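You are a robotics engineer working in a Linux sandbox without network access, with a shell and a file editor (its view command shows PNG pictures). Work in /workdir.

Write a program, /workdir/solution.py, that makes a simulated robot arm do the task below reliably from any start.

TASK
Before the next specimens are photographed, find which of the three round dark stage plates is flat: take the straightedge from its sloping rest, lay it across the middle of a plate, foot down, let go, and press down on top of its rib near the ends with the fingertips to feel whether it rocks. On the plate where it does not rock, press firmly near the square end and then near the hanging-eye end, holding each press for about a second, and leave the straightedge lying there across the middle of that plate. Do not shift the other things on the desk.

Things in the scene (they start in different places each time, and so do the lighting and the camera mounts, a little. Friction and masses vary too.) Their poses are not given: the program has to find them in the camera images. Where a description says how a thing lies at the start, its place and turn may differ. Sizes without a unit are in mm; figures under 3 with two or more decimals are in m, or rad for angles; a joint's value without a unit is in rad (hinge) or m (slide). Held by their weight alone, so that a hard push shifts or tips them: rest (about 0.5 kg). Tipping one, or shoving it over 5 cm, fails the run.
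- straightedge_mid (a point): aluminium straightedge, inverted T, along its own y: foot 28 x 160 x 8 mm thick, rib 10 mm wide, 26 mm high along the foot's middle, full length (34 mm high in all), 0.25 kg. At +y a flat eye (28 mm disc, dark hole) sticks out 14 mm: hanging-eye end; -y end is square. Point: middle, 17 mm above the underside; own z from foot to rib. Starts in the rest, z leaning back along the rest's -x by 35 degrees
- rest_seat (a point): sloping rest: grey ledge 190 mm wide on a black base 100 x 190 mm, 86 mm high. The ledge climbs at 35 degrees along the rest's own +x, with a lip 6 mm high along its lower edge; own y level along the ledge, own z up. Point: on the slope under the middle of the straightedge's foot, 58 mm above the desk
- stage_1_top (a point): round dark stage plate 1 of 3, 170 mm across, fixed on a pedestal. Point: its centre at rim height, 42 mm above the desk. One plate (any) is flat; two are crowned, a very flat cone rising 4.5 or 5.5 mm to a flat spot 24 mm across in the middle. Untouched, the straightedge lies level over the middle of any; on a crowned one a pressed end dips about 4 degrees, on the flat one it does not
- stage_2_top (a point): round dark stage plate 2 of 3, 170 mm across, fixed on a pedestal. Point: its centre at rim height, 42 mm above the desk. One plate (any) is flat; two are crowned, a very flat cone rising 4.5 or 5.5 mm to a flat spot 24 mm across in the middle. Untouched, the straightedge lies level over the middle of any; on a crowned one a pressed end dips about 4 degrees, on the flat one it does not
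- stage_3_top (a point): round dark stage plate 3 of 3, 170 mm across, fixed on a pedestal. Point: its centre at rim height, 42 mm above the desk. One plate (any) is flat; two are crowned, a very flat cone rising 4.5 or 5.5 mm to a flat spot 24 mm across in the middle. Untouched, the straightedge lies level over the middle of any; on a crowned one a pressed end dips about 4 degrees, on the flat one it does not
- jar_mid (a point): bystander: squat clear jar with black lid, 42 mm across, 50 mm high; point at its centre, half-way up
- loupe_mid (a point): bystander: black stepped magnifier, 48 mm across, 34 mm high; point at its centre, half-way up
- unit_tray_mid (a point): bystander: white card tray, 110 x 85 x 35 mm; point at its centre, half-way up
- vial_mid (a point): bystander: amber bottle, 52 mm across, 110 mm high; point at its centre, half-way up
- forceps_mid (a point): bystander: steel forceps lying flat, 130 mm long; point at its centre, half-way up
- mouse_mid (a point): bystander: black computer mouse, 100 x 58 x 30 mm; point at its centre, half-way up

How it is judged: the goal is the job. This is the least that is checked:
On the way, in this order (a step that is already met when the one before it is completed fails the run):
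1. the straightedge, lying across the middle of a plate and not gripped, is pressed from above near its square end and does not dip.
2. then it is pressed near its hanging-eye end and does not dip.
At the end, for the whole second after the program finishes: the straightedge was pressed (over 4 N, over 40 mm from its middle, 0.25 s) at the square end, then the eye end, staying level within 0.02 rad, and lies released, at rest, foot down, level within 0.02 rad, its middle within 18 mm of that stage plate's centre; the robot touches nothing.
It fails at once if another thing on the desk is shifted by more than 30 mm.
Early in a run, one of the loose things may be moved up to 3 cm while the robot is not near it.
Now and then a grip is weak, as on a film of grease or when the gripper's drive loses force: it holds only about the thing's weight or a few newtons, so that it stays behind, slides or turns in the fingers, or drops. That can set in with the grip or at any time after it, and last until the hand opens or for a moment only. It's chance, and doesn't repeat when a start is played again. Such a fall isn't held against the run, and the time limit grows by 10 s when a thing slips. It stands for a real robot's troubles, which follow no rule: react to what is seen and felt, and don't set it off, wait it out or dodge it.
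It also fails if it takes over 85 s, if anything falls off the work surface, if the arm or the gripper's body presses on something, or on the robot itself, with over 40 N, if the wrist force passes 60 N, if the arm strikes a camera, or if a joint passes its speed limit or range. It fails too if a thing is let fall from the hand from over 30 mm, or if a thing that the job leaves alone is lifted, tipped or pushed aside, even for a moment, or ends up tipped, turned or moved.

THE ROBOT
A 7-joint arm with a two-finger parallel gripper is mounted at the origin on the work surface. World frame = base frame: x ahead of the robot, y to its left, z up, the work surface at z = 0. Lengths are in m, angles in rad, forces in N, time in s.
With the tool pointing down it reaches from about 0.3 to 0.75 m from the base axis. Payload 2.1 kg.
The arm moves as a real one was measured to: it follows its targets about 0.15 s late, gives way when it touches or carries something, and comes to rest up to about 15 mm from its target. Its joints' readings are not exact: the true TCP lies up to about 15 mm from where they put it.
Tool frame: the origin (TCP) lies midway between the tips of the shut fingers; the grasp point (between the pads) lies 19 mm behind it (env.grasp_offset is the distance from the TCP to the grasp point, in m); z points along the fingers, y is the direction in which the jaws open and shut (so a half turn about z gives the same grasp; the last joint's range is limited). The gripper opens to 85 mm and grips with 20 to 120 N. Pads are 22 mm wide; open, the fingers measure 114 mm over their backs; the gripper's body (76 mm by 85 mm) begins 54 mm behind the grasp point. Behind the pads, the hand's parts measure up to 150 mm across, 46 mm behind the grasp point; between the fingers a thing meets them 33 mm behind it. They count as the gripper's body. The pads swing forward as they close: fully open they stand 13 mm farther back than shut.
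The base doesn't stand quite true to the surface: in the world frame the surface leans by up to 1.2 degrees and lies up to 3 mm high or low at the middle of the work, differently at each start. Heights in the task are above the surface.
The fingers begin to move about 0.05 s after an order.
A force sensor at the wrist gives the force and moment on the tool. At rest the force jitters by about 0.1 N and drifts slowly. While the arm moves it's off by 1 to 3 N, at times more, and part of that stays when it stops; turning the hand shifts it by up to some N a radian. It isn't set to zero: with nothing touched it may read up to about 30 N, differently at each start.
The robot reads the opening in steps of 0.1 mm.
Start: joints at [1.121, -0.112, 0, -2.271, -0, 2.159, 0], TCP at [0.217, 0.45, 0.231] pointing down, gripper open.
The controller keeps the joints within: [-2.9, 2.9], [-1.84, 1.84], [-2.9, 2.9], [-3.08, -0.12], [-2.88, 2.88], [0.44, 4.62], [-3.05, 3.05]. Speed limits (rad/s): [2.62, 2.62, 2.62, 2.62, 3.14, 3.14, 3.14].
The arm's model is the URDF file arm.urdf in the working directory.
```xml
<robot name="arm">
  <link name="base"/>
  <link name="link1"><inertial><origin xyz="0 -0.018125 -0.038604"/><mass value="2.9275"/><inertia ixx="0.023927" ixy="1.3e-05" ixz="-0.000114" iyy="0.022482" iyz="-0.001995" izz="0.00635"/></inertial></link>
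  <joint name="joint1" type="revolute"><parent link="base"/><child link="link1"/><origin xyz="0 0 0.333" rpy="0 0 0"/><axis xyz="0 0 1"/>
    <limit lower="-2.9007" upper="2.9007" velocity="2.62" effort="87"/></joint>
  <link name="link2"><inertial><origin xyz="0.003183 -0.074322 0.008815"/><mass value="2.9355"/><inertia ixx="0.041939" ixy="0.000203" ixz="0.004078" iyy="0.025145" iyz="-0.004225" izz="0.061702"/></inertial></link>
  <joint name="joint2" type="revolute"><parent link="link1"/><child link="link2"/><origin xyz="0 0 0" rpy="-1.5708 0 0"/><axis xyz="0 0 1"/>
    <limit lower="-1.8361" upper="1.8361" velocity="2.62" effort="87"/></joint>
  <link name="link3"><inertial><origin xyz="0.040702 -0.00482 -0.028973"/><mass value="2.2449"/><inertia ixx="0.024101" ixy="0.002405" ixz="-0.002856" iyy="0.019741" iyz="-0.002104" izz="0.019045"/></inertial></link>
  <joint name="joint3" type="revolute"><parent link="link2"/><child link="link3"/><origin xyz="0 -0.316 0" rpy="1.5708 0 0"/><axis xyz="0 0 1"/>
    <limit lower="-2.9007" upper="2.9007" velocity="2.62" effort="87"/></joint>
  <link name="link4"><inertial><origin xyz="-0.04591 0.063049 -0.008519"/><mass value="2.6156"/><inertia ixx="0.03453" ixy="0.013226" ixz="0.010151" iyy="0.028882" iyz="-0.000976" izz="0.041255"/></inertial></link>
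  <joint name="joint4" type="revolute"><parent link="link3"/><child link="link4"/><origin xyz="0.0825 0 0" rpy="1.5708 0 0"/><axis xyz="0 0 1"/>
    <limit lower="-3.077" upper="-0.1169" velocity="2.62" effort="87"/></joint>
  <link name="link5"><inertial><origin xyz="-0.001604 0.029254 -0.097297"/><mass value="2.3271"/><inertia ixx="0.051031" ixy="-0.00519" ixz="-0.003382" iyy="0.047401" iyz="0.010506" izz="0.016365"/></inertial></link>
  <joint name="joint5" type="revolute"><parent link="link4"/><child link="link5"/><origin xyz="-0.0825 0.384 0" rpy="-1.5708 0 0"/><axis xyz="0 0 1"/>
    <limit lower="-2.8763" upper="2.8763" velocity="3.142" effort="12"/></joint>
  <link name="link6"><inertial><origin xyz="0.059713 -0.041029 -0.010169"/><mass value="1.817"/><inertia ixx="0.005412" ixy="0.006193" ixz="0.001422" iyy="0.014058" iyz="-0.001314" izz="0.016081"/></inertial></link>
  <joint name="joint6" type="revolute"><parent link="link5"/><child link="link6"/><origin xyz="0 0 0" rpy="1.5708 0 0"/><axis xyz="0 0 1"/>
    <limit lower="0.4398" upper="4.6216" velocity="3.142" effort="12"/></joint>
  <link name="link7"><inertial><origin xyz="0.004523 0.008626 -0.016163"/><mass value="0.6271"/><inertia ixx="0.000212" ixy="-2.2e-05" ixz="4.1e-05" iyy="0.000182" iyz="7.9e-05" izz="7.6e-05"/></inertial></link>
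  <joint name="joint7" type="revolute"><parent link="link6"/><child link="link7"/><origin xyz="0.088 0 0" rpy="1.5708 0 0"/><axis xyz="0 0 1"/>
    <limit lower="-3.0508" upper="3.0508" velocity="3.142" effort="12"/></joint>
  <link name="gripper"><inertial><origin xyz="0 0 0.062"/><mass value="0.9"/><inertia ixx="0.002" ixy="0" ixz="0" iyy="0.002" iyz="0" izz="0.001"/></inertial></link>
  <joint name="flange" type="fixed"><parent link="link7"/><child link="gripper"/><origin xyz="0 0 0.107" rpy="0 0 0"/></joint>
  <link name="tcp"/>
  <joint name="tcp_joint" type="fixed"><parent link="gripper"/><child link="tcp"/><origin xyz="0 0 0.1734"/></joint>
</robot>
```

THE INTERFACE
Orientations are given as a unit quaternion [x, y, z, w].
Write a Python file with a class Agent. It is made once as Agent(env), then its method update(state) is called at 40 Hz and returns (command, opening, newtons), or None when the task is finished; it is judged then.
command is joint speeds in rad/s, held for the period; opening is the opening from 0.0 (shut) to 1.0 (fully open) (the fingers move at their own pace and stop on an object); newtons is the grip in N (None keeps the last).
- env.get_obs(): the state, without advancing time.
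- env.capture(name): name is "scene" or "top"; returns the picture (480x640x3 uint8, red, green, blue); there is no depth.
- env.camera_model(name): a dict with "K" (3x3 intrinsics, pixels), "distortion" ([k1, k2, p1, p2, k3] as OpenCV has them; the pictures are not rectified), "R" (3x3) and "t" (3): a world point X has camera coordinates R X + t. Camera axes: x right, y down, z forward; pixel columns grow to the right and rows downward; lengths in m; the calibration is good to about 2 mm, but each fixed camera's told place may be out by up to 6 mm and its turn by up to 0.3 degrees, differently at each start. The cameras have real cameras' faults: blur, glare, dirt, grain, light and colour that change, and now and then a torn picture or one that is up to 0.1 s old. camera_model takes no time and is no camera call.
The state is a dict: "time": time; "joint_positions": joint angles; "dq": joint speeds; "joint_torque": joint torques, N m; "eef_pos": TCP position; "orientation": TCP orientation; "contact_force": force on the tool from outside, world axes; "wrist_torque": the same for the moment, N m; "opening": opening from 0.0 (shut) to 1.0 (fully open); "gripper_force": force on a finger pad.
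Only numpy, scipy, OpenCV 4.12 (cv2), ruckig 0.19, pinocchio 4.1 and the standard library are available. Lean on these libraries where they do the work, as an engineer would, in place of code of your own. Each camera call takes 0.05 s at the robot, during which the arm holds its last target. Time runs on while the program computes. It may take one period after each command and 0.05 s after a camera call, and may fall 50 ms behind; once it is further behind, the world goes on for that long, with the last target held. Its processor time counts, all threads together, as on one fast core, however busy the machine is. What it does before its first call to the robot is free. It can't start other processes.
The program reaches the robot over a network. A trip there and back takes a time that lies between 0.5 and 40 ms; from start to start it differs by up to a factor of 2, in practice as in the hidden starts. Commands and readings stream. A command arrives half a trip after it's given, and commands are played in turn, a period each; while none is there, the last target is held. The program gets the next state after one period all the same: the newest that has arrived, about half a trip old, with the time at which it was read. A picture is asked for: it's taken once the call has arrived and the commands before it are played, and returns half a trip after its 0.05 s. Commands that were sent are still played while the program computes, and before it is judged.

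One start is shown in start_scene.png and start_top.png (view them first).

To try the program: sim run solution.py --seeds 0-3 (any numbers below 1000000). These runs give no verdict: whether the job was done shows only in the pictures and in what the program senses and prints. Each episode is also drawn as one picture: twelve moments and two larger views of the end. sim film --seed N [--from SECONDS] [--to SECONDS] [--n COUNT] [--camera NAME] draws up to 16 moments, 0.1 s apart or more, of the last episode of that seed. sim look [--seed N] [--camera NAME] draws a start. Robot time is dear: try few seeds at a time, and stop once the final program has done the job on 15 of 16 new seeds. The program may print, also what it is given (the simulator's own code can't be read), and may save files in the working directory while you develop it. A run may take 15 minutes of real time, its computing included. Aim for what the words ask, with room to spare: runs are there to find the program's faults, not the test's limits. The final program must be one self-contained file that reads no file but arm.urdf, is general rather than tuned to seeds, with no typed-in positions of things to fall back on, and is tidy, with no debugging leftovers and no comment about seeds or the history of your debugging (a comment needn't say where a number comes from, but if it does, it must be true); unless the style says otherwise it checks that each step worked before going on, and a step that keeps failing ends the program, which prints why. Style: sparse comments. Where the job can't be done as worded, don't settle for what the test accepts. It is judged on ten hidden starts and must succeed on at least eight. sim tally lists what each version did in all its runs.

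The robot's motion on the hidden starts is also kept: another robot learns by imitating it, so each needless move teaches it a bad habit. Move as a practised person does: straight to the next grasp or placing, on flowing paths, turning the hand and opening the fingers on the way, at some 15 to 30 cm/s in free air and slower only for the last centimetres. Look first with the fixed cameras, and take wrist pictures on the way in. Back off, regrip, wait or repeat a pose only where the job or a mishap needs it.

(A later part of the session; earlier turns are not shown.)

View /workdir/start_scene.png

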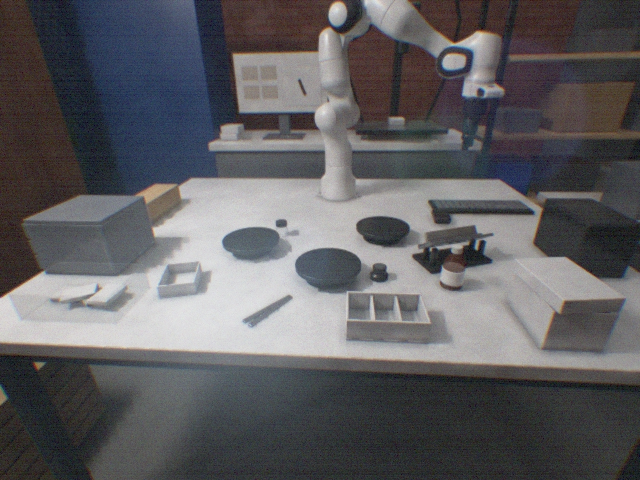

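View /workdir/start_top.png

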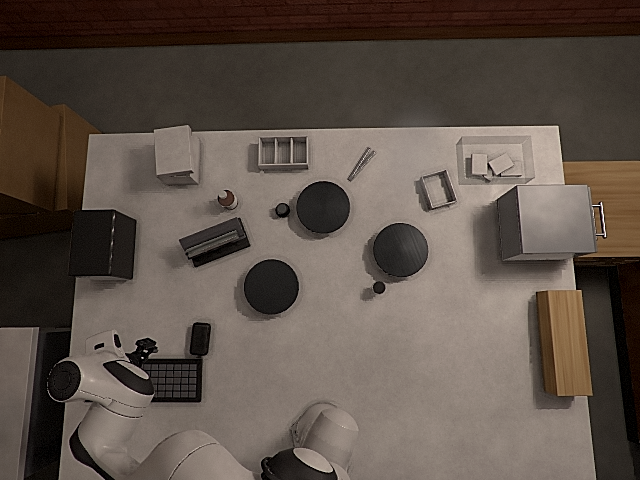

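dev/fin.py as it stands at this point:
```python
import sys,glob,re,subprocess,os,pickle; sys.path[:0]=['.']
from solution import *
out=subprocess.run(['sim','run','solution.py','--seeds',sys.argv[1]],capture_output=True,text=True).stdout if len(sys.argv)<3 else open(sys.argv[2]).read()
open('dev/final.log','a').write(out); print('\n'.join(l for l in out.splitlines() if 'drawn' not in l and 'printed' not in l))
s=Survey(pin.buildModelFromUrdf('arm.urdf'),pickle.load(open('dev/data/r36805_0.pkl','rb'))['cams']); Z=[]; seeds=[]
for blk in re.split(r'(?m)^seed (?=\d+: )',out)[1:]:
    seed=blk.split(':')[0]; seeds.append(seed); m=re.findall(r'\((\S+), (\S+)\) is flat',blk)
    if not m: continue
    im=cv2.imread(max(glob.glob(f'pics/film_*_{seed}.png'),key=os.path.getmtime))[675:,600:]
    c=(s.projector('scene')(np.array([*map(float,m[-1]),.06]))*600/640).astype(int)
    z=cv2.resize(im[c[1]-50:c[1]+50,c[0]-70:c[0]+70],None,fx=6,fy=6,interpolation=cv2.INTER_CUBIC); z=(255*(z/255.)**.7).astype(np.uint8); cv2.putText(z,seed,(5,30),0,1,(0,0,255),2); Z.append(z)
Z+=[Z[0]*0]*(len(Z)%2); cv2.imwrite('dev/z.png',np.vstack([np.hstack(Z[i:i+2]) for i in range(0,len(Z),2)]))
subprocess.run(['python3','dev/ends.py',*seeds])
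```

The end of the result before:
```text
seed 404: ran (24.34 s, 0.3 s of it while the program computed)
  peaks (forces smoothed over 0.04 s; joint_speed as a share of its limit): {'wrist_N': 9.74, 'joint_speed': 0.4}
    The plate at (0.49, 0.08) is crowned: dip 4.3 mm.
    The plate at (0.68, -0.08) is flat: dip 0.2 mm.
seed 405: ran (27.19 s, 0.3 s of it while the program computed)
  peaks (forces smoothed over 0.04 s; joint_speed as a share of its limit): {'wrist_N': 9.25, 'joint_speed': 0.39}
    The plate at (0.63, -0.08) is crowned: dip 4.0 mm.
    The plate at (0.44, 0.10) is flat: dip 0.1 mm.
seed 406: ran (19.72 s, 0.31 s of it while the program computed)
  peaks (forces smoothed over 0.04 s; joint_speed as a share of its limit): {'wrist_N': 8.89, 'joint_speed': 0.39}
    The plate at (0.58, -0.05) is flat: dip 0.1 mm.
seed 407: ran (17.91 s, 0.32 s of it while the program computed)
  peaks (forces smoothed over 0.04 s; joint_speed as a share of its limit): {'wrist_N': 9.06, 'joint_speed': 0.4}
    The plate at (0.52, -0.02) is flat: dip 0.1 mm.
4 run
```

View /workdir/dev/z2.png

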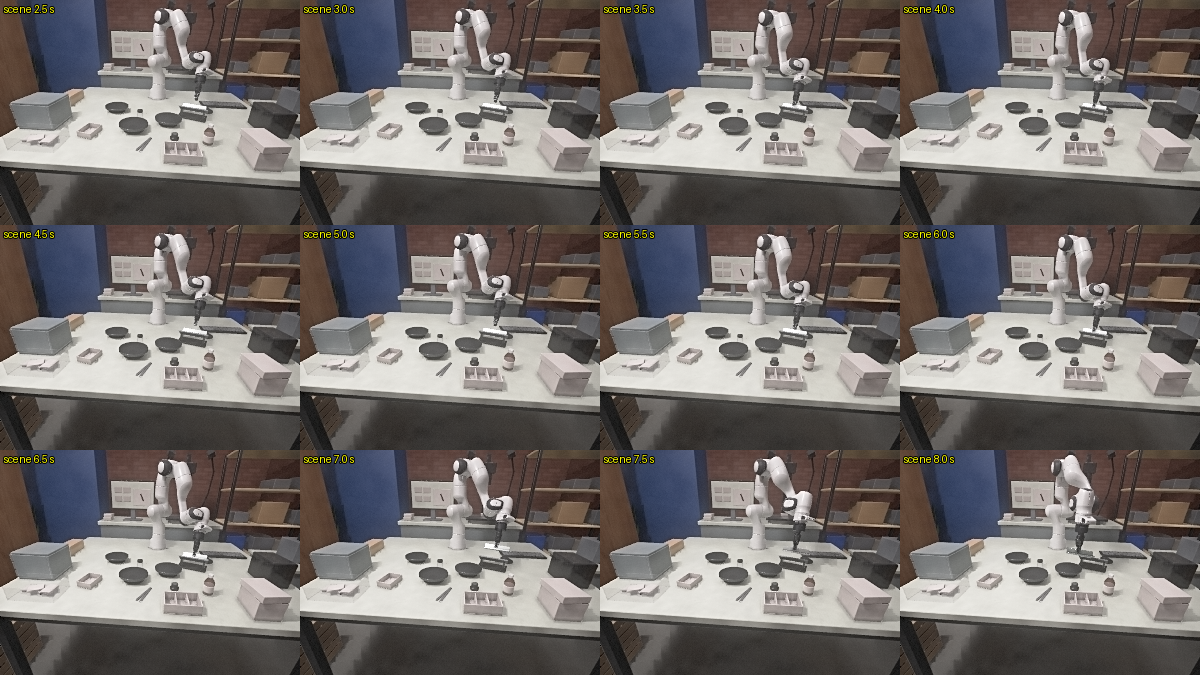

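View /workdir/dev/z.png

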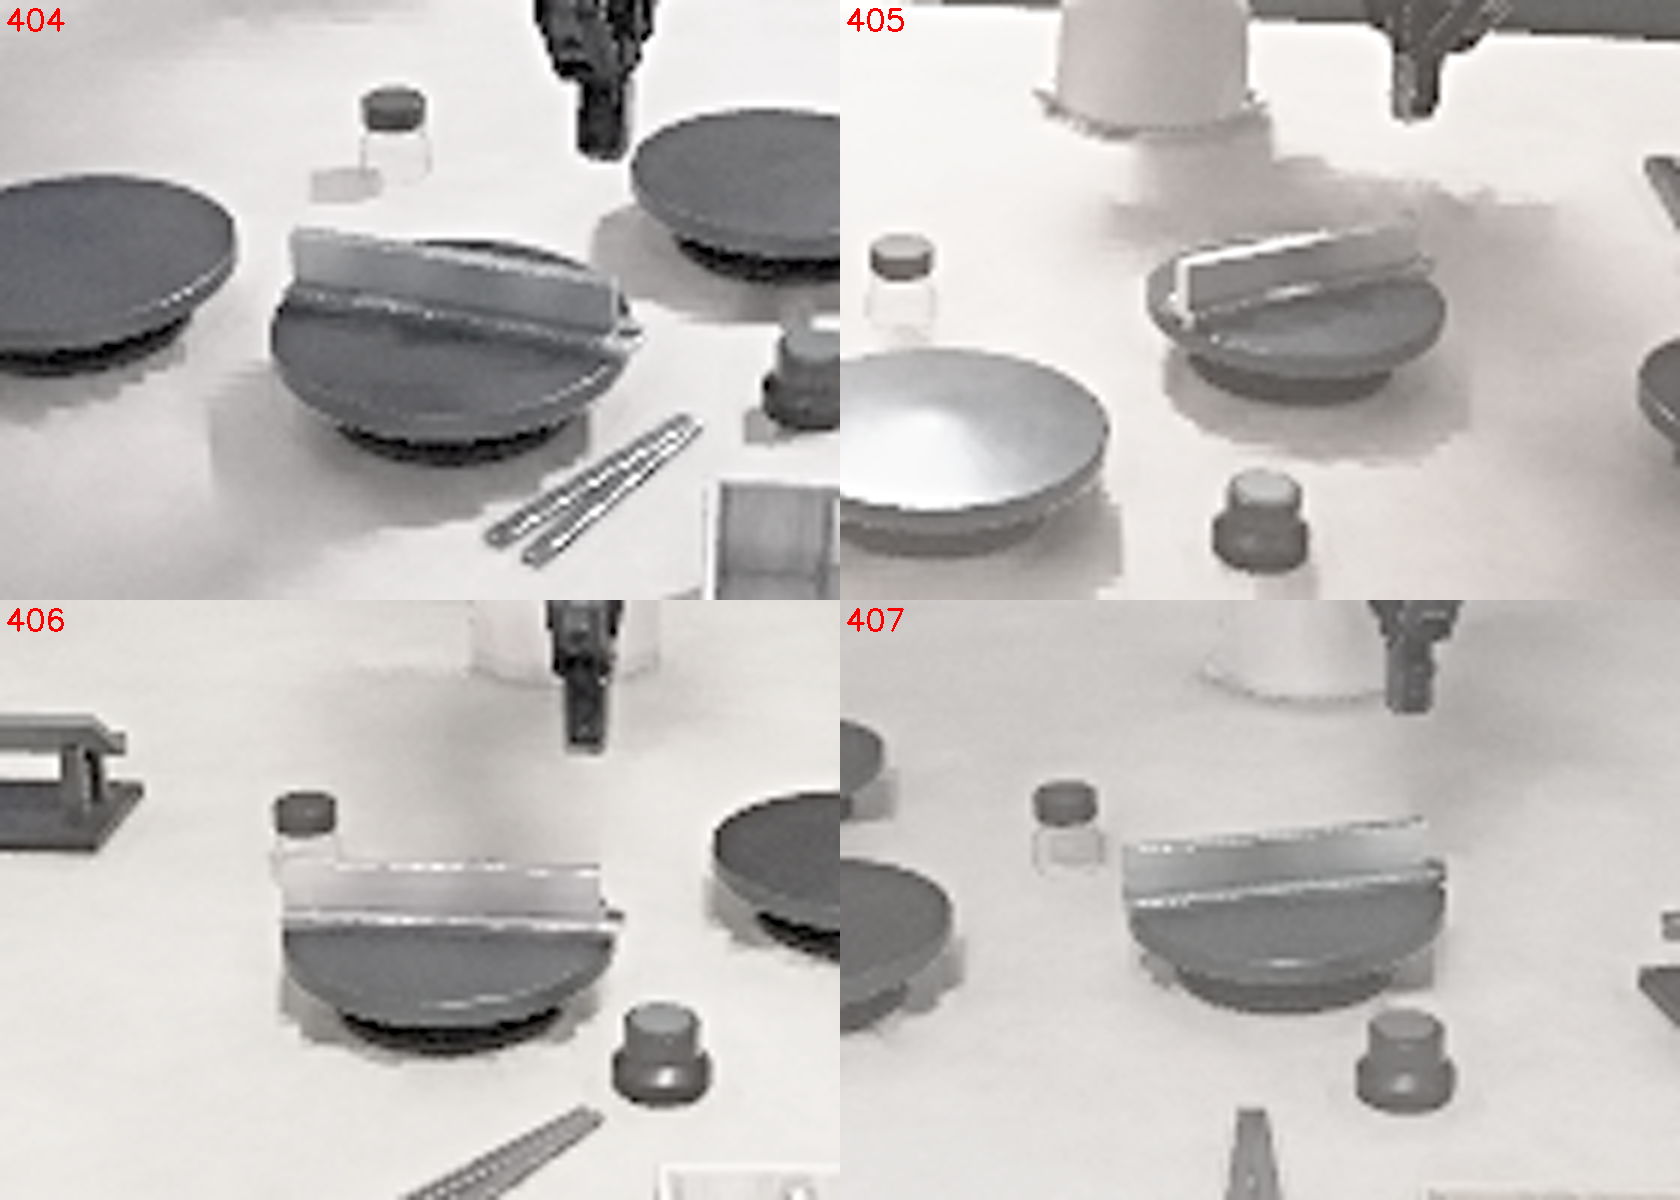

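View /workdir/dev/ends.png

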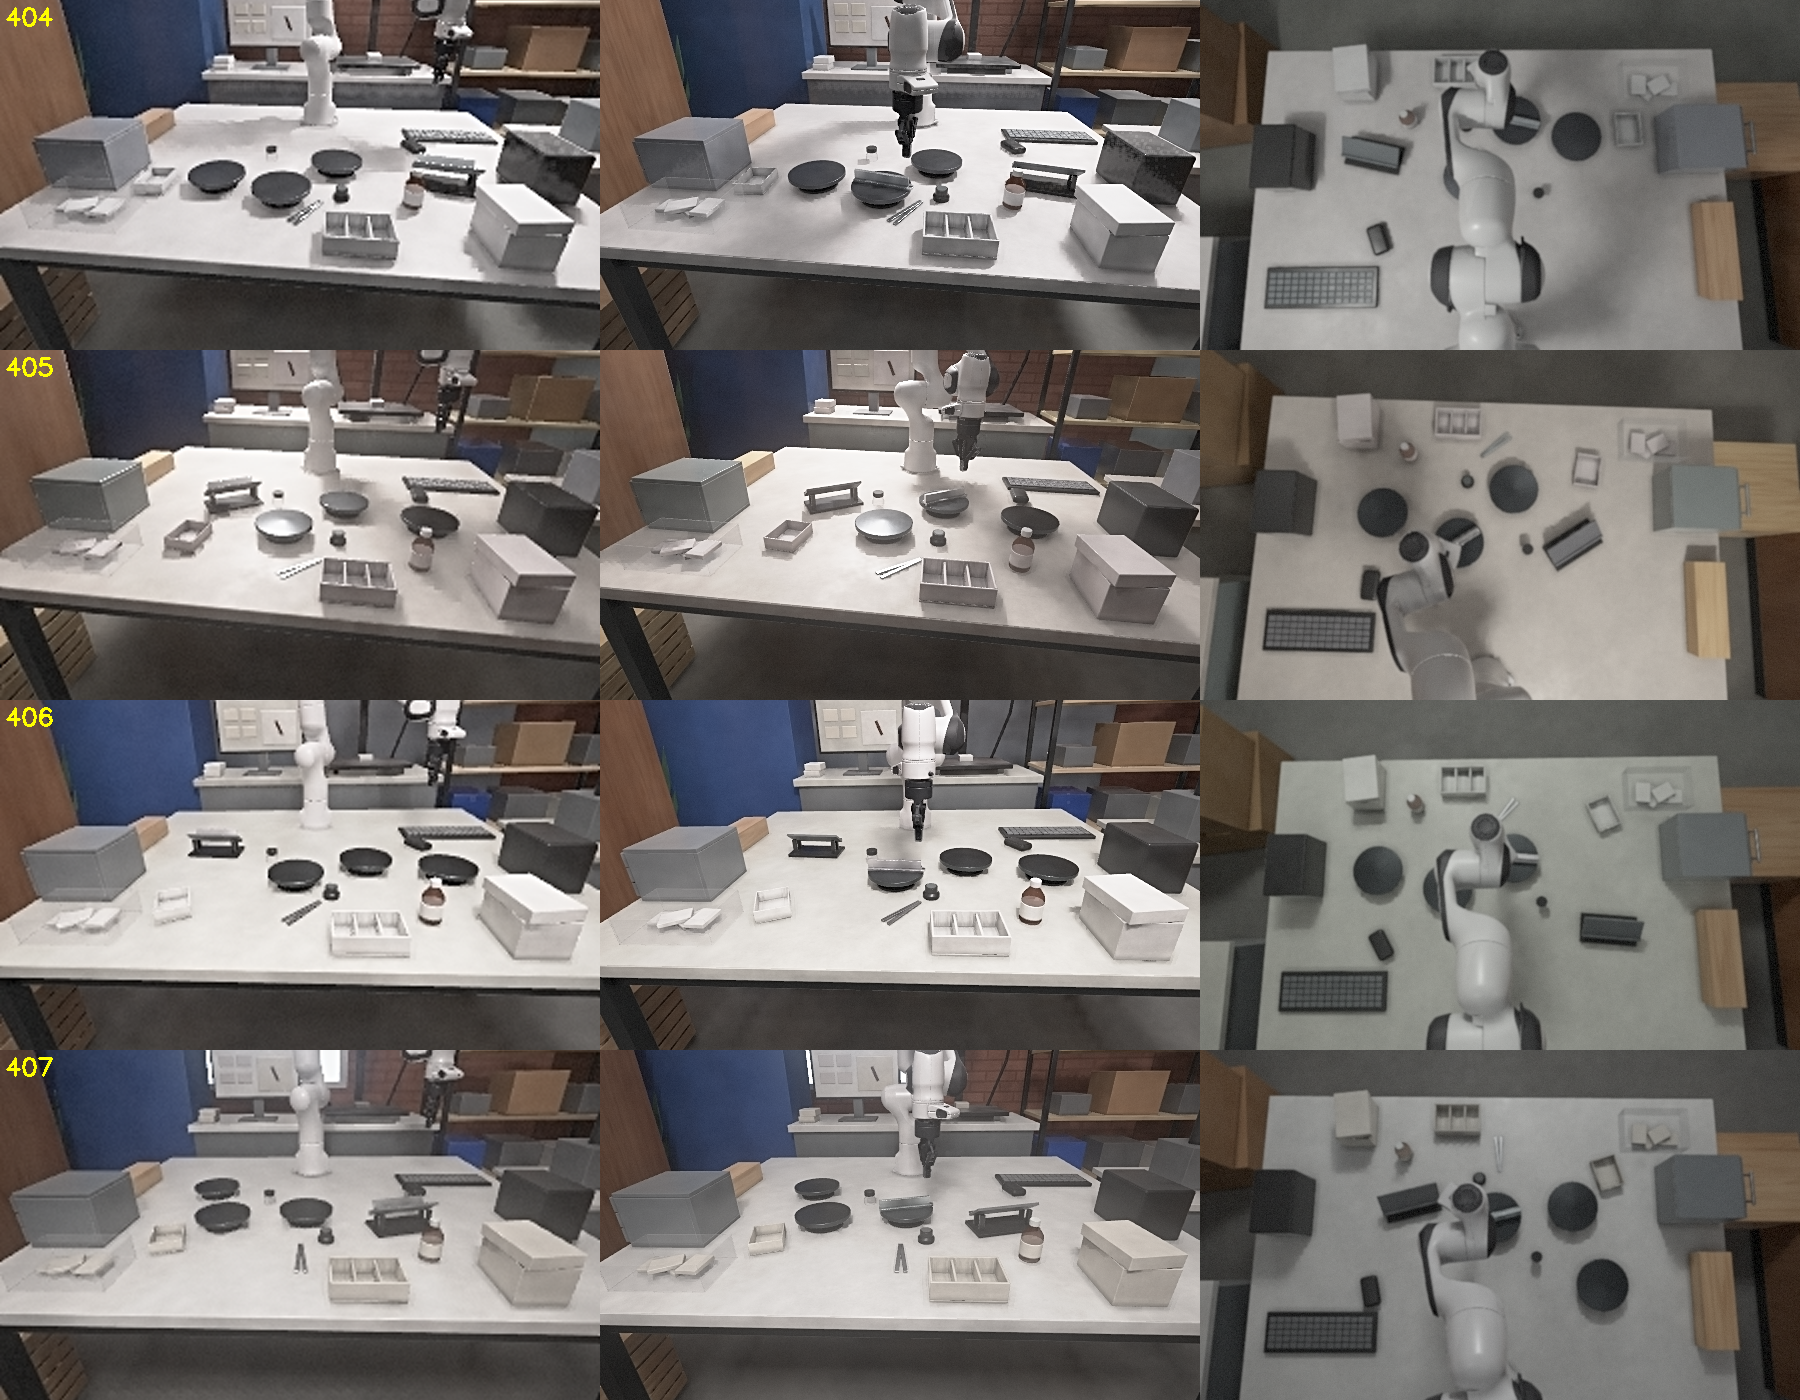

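```bash
cd /workdir && python3 dev/fin.py 408-411
```

View /workdir/dev/z.png

View /workdir/dev/ends.png

```text
seed 408: ran (24.56 s, 0.23 s of it while the program computed)
  peaks (forces smoothed over 0.04 s; joint_speed as a share of its limit): {'wrist_N': 9.47, 'joint_speed': 0.4}
    The plate at (0.53, 0.05) is crowned: dip 3.8 mm.
    The plate at (0.57, -0.20) is flat: dip 0.1 mm.
seed 409: ran (32.34 s, 0.23 s of it while the program computed)
  peaks (forces smoothed over 0.04 s; joint_speed as a share of its limit): {'wrist_N': 9.28, 'joint_speed': 0.4}
    The plate at (0.56, -0.01) is crowned: dip 3.9 mm.
    The plate at (0.63, -0.29) is crowned: dip 2.9 mm.
    The plate at (0.41, -0.42) is flat: dip 0.1 mm.
seed 410: ran (18.87 s, 0.25 s of it while the program computed)
  peaks (forces smoothed over 0.04 s; joint_speed as a share of its limit): {'wrist_N': 9.35, 'joint_speed': 0.39}
    The plate at (0.68, -0.22) is flat: dip 0.2 mm.
seed 411: ran (40.23 s, 0.24 s of it while the program computed)
  peaks (forces smoothed over 0.04 s; joint_speed as a share of its limit): {'wrist_N': 9.04, 'joint_speed': 0.39}
    The plate at (0.67, -0.10) is crowned: dip 2.9 mm.
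    The plate at (0.51, 0.10) is crowned: dip 4.1 mm.
    Mishap: the straightedge stayed behind
    Mishap: the straightedge stayed behind
    The plate at (0.52, 0.36) is flat: dip 0.1 mm.
4 run
```

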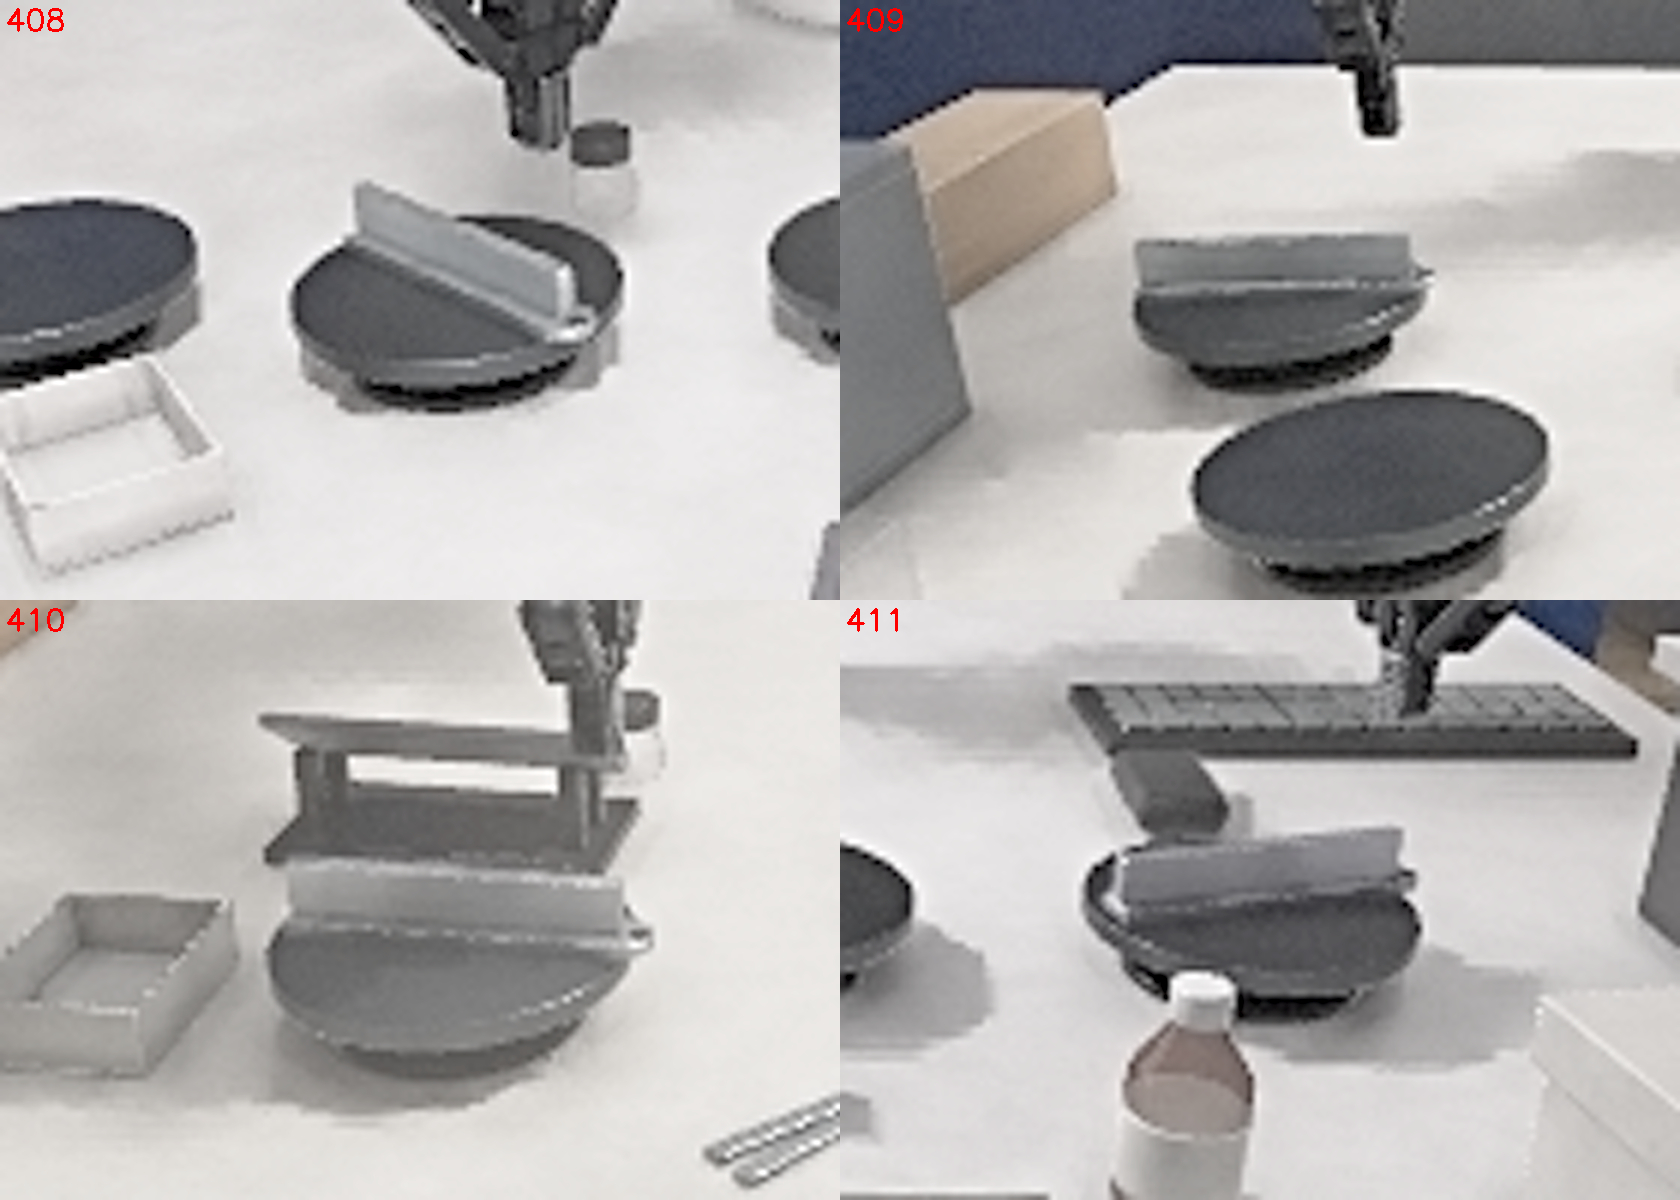

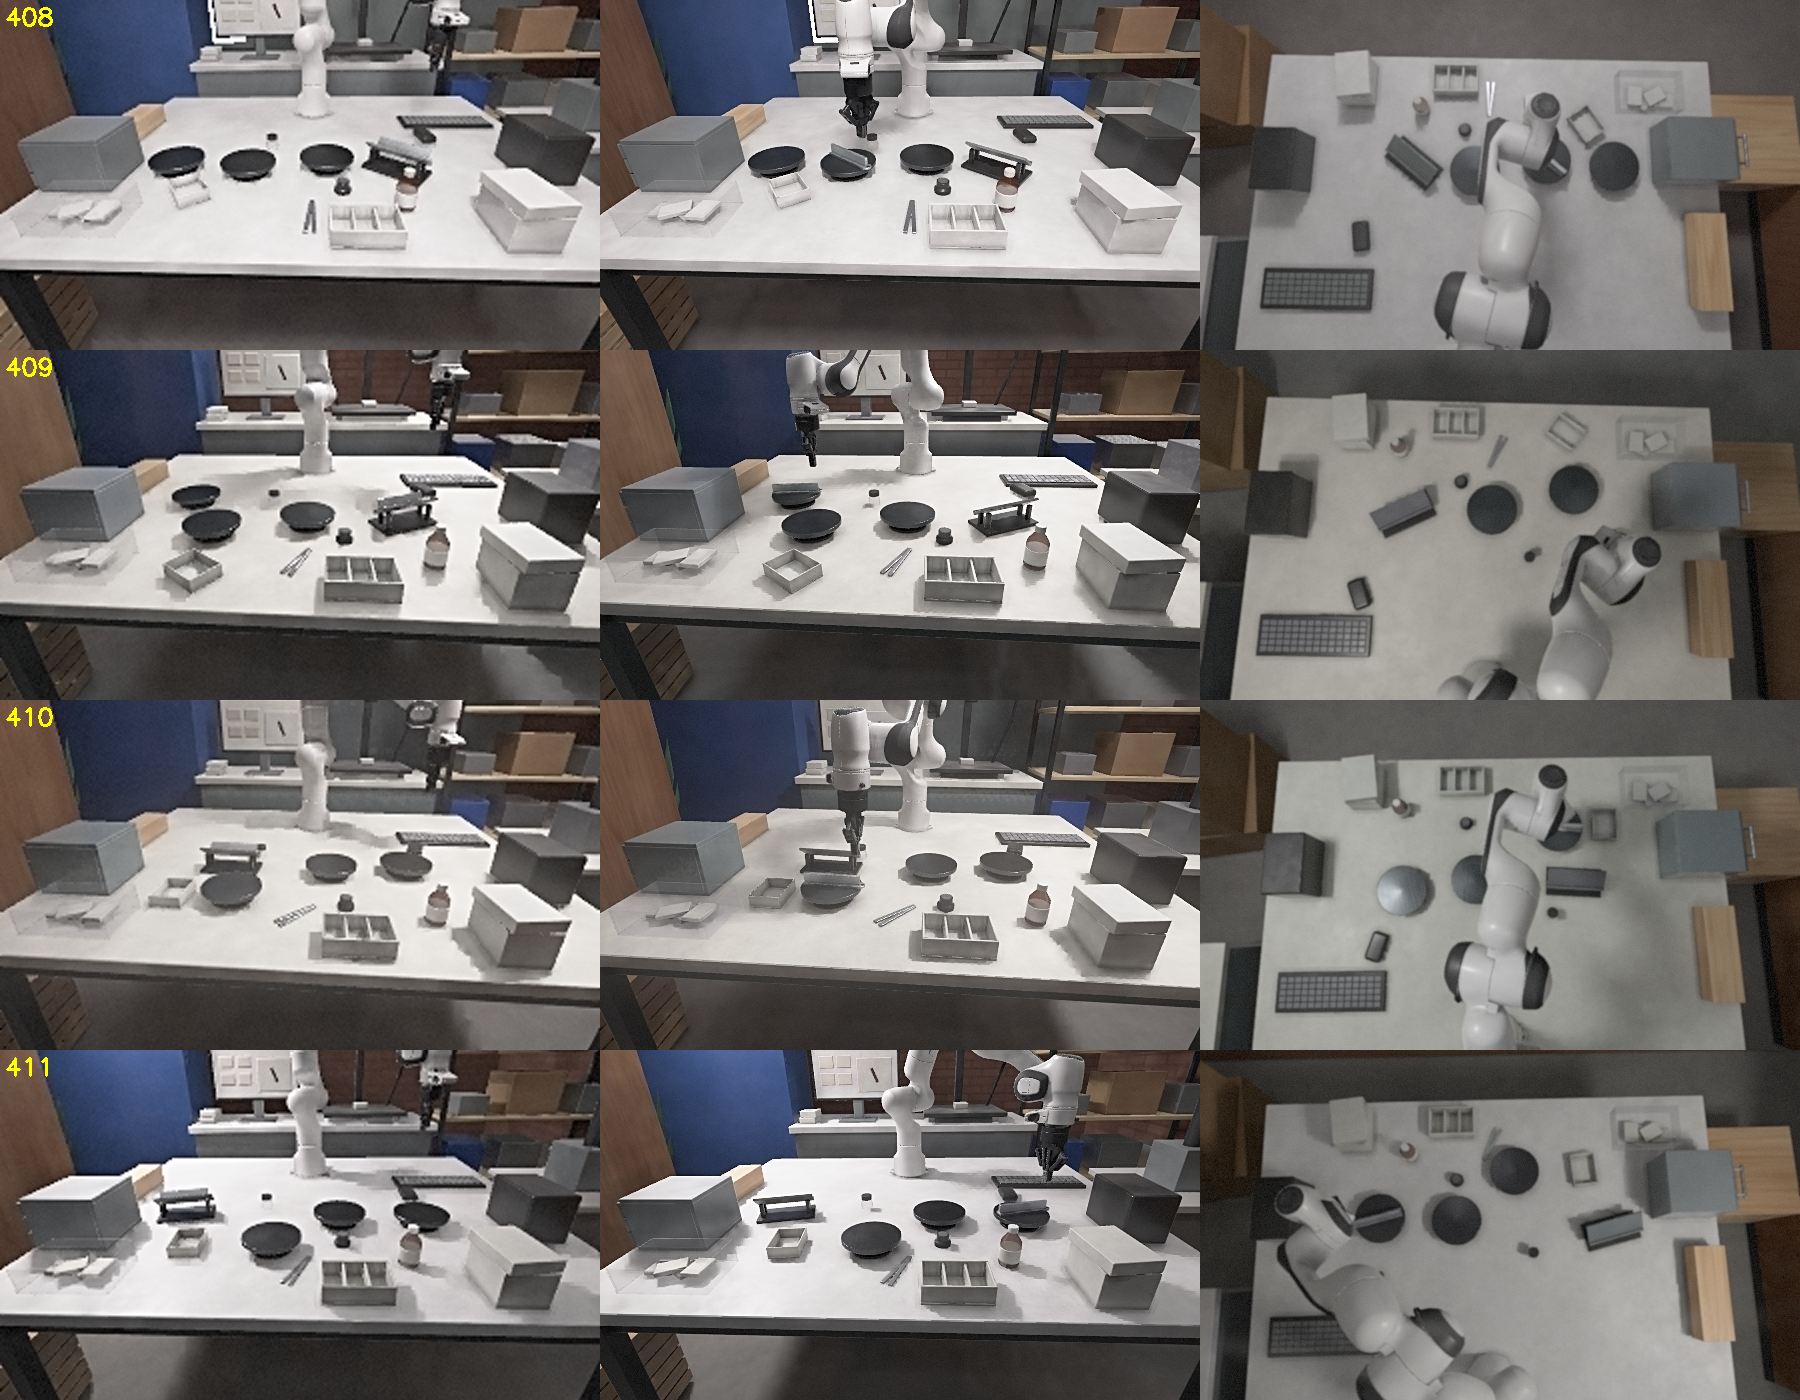

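```bash
cd /workdir && python3 dev/fin.py 412-415; md5sum solution.py; sim tally | tail -25
```

View /workdir/dev/z.png

View /workdir/dev/ends.png

```text
seed 412: ran (17.43 s, 0.19 s of it while the program computed)
  peaks (forces smoothed over 0.04 s; joint_speed as a share of its limit): {'wrist_N': 8.91, 'joint_speed': 0.39}
    The plate at (0.46, -0.04) is flat: dip 0.0 mm.
seed 413: ran (16.01 s, 0.21 s of it while the program computed)
  peaks (forces smoothed over 0.04 s; joint_speed as a share of its limit): {'wrist_N': 9.51, 'joint_speed': 0.4}
    The plate at (0.49, 0.16) is flat: dip 0.1 mm.
seed 414: ran (27.62 s, 0.22 s of it while the program computed)
  peaks (forces smoothed over 0.04 s; joint_speed as a share of its limit): {'wrist_N': 8.85, 'joint_speed': 0.46}
    The plate at (0.68, -0.07) is crowned: dip 3.8 mm.
    The plate at (0.58, 0.13) is flat: dip 0.1 mm.
seed 415: ran (34.99 s, 0.19 s of it while the program computed)
  peaks (forces smoothed over 0.04 s; joint_speed as a share of its limit): {'wrist_N': 10.34, 'joint_speed': 0.4}
    The plate at (0.63, -0.14) is crowned: dip 3.7 mm.
    The plate at (0.44, 0.03) is crowned: dip 4.1 mm.
    The plate at (0.45, 0.25) is flat: dip 0.1 mm.
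4 run
f51cd1623af77c18b089ff36eb71da81  solution.py
versions 1-6: 95 runs
version 7, dev/dropped.py: 5 runs, on seeds 5-9; peak wrist force 17 N, highest fall 75 mm, largest shift of a thing to be left alone 4 mm
version 8, dev/logged.py: 8 runs, on seeds 100-107; peak wrist force 11 N, highest fall 0 mm, largest shift of a thing to be left alone 1 mm
version 9, dev/turned.py: 2 runs, on seeds 104-105; peak wrist force 23 N, highest fall 0 mm, largest shift of a thing to be left alone 1 mm
version 10, dev/dropped.py: 3 runs, on seeds 104-106; peak wrist force 12 N, highest fall 116 mm, largest shift of a thing to be left alone 11 mm
version 11, dev/dropped.py: 3 runs, on seeds 101-103; peak wrist force 11 N, highest fall 64 mm, largest shift of a thing to be left alone 1 mm
version 12, dev/turned.py: 2 runs, on seeds 104-105; peak wrist force 17 N, highest fall 0 mm, largest shift of a thing to be left alone 1 mm
version 13, dev/relayed.py: 1 runs, on seeds 104; peak wrist force 9 N, highest fall 0 mm, largest shift of a thing to be left alone 0 mm
version 14, solution.py: 8 runs, on seeds 200-207; peak wrist force 10 N, highest fall 0 mm, largest shift of a thing to be left alone 2 mm
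version 15, dev/logged.py: 1 runs, on seeds 203; peak wrist force 9 N, highest fall 1 mm, largest shift of a thing to be left alone 1 mm
version 16, solution.py: 8 runs, on seeds 300-307; peak wrist force 12 N, highest fall 0 mm, largest shift of a thing to be left alone 1 mm
version 17, dev/logged.py: 1 runs, on seeds 305; peak wrist force 9 N, highest fall 0 mm, largest shift of a thing to be left alone 1 mm
version 18, solution.py as it stands: 17 runs, on seeds 305,400-415; peak wrist force 10 N, highest fall 1 mm, largest shift of a thing to be left alone 2 mm
```

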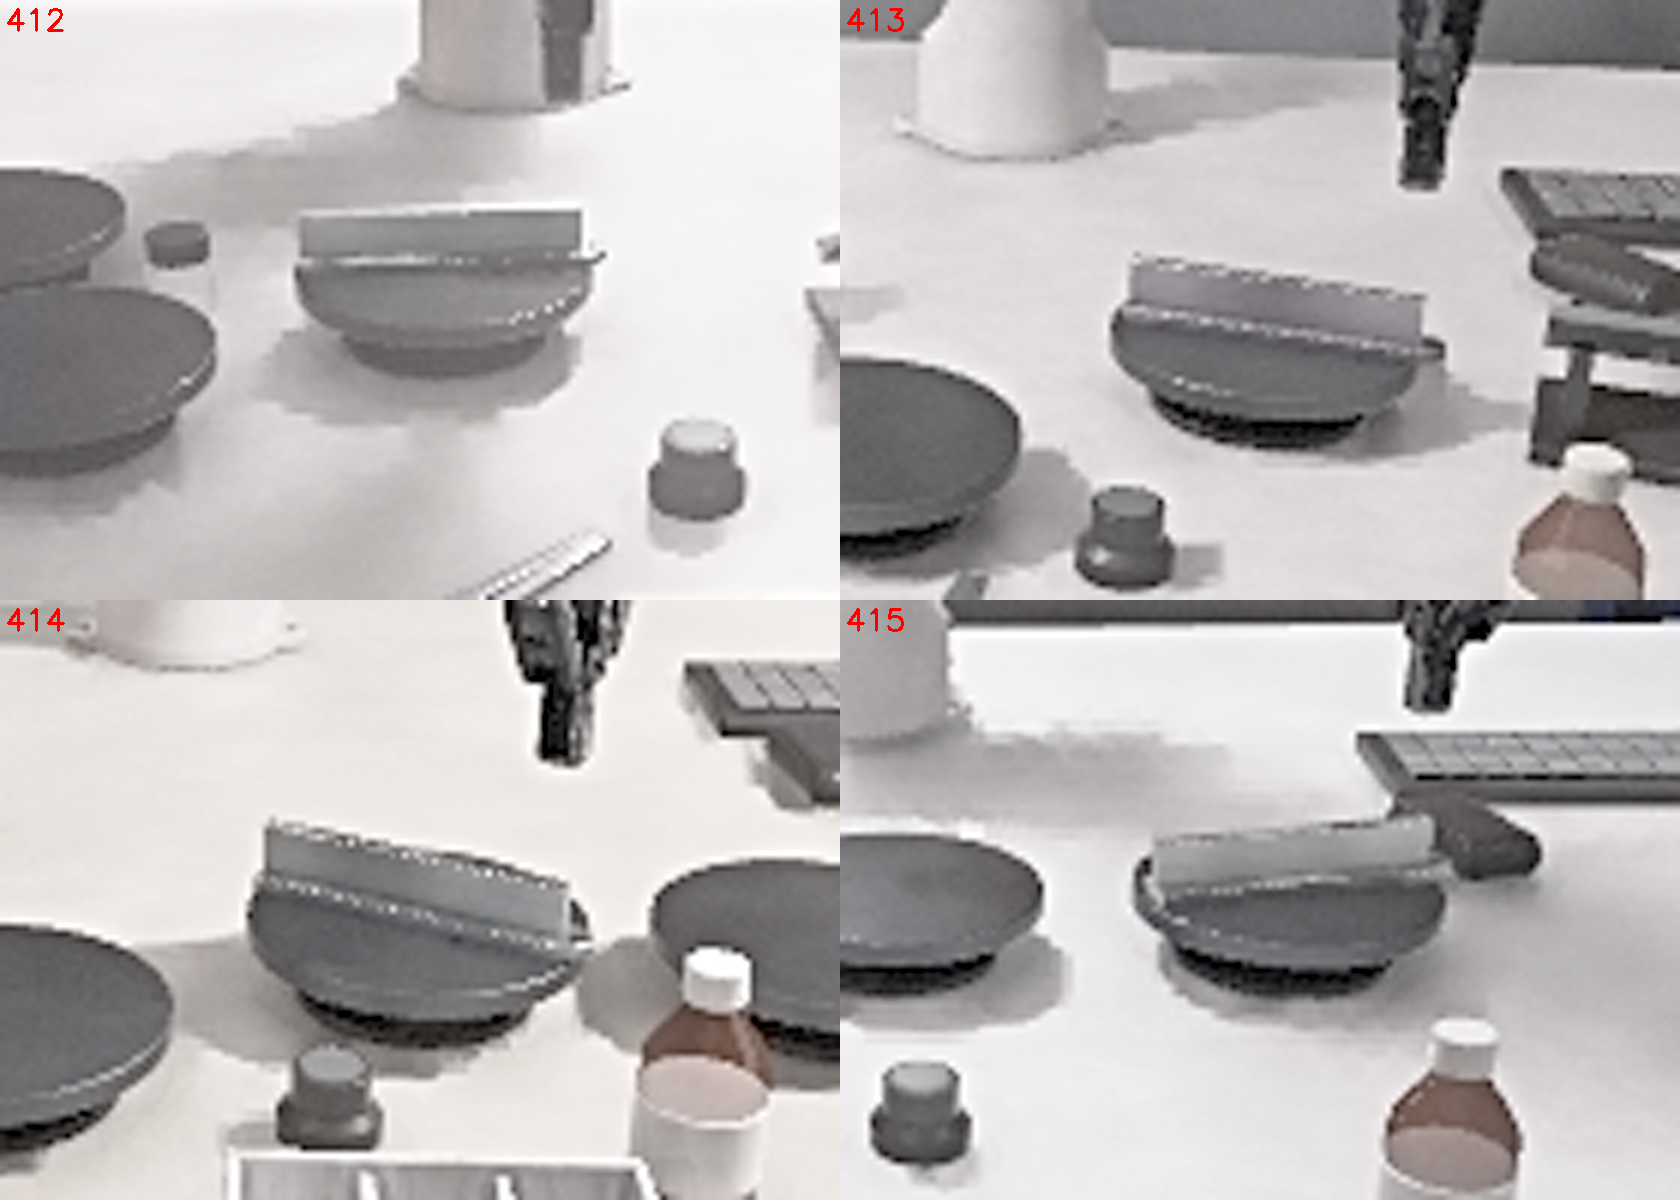

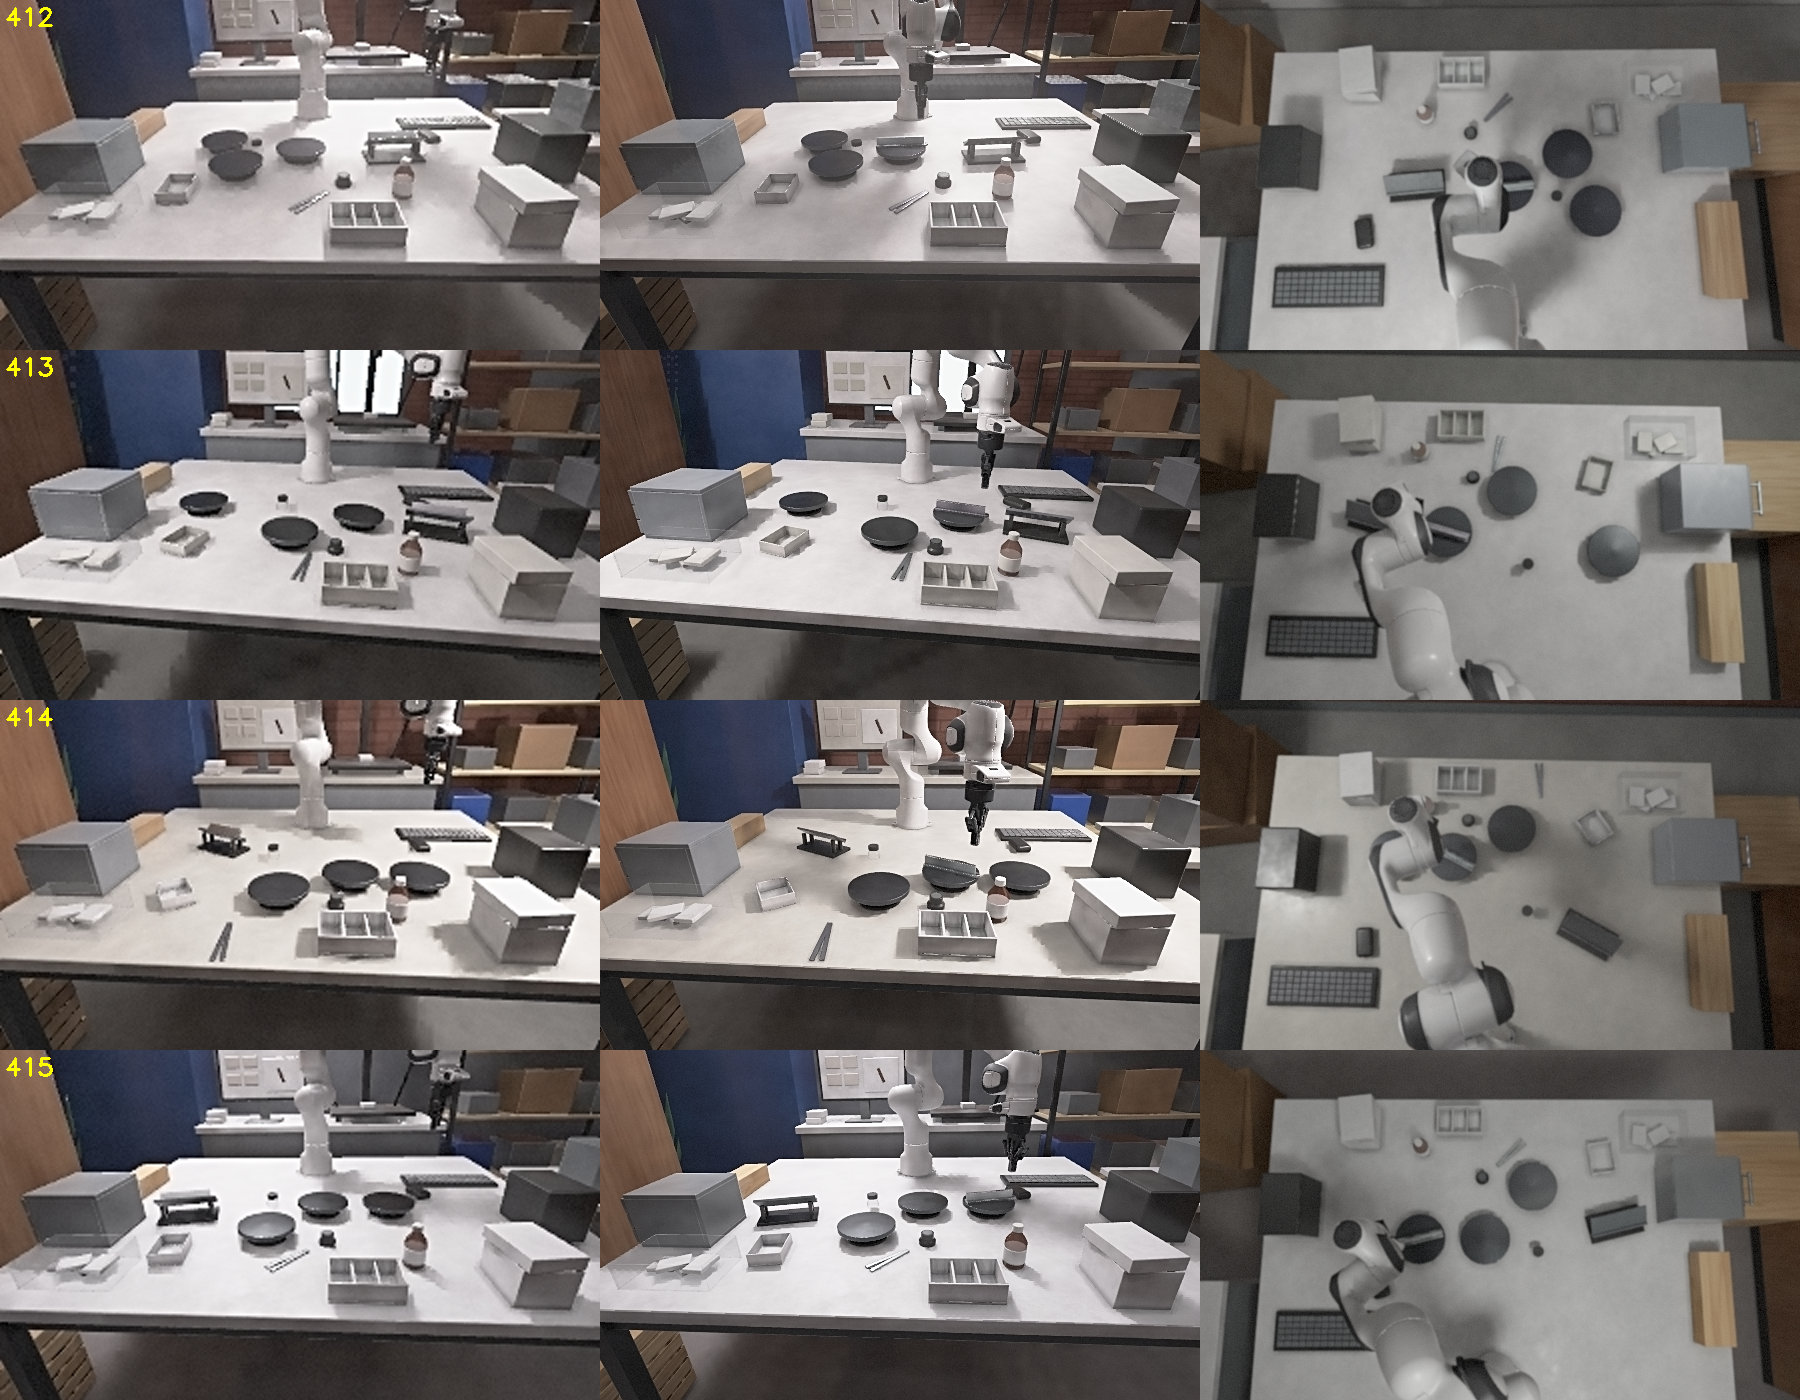

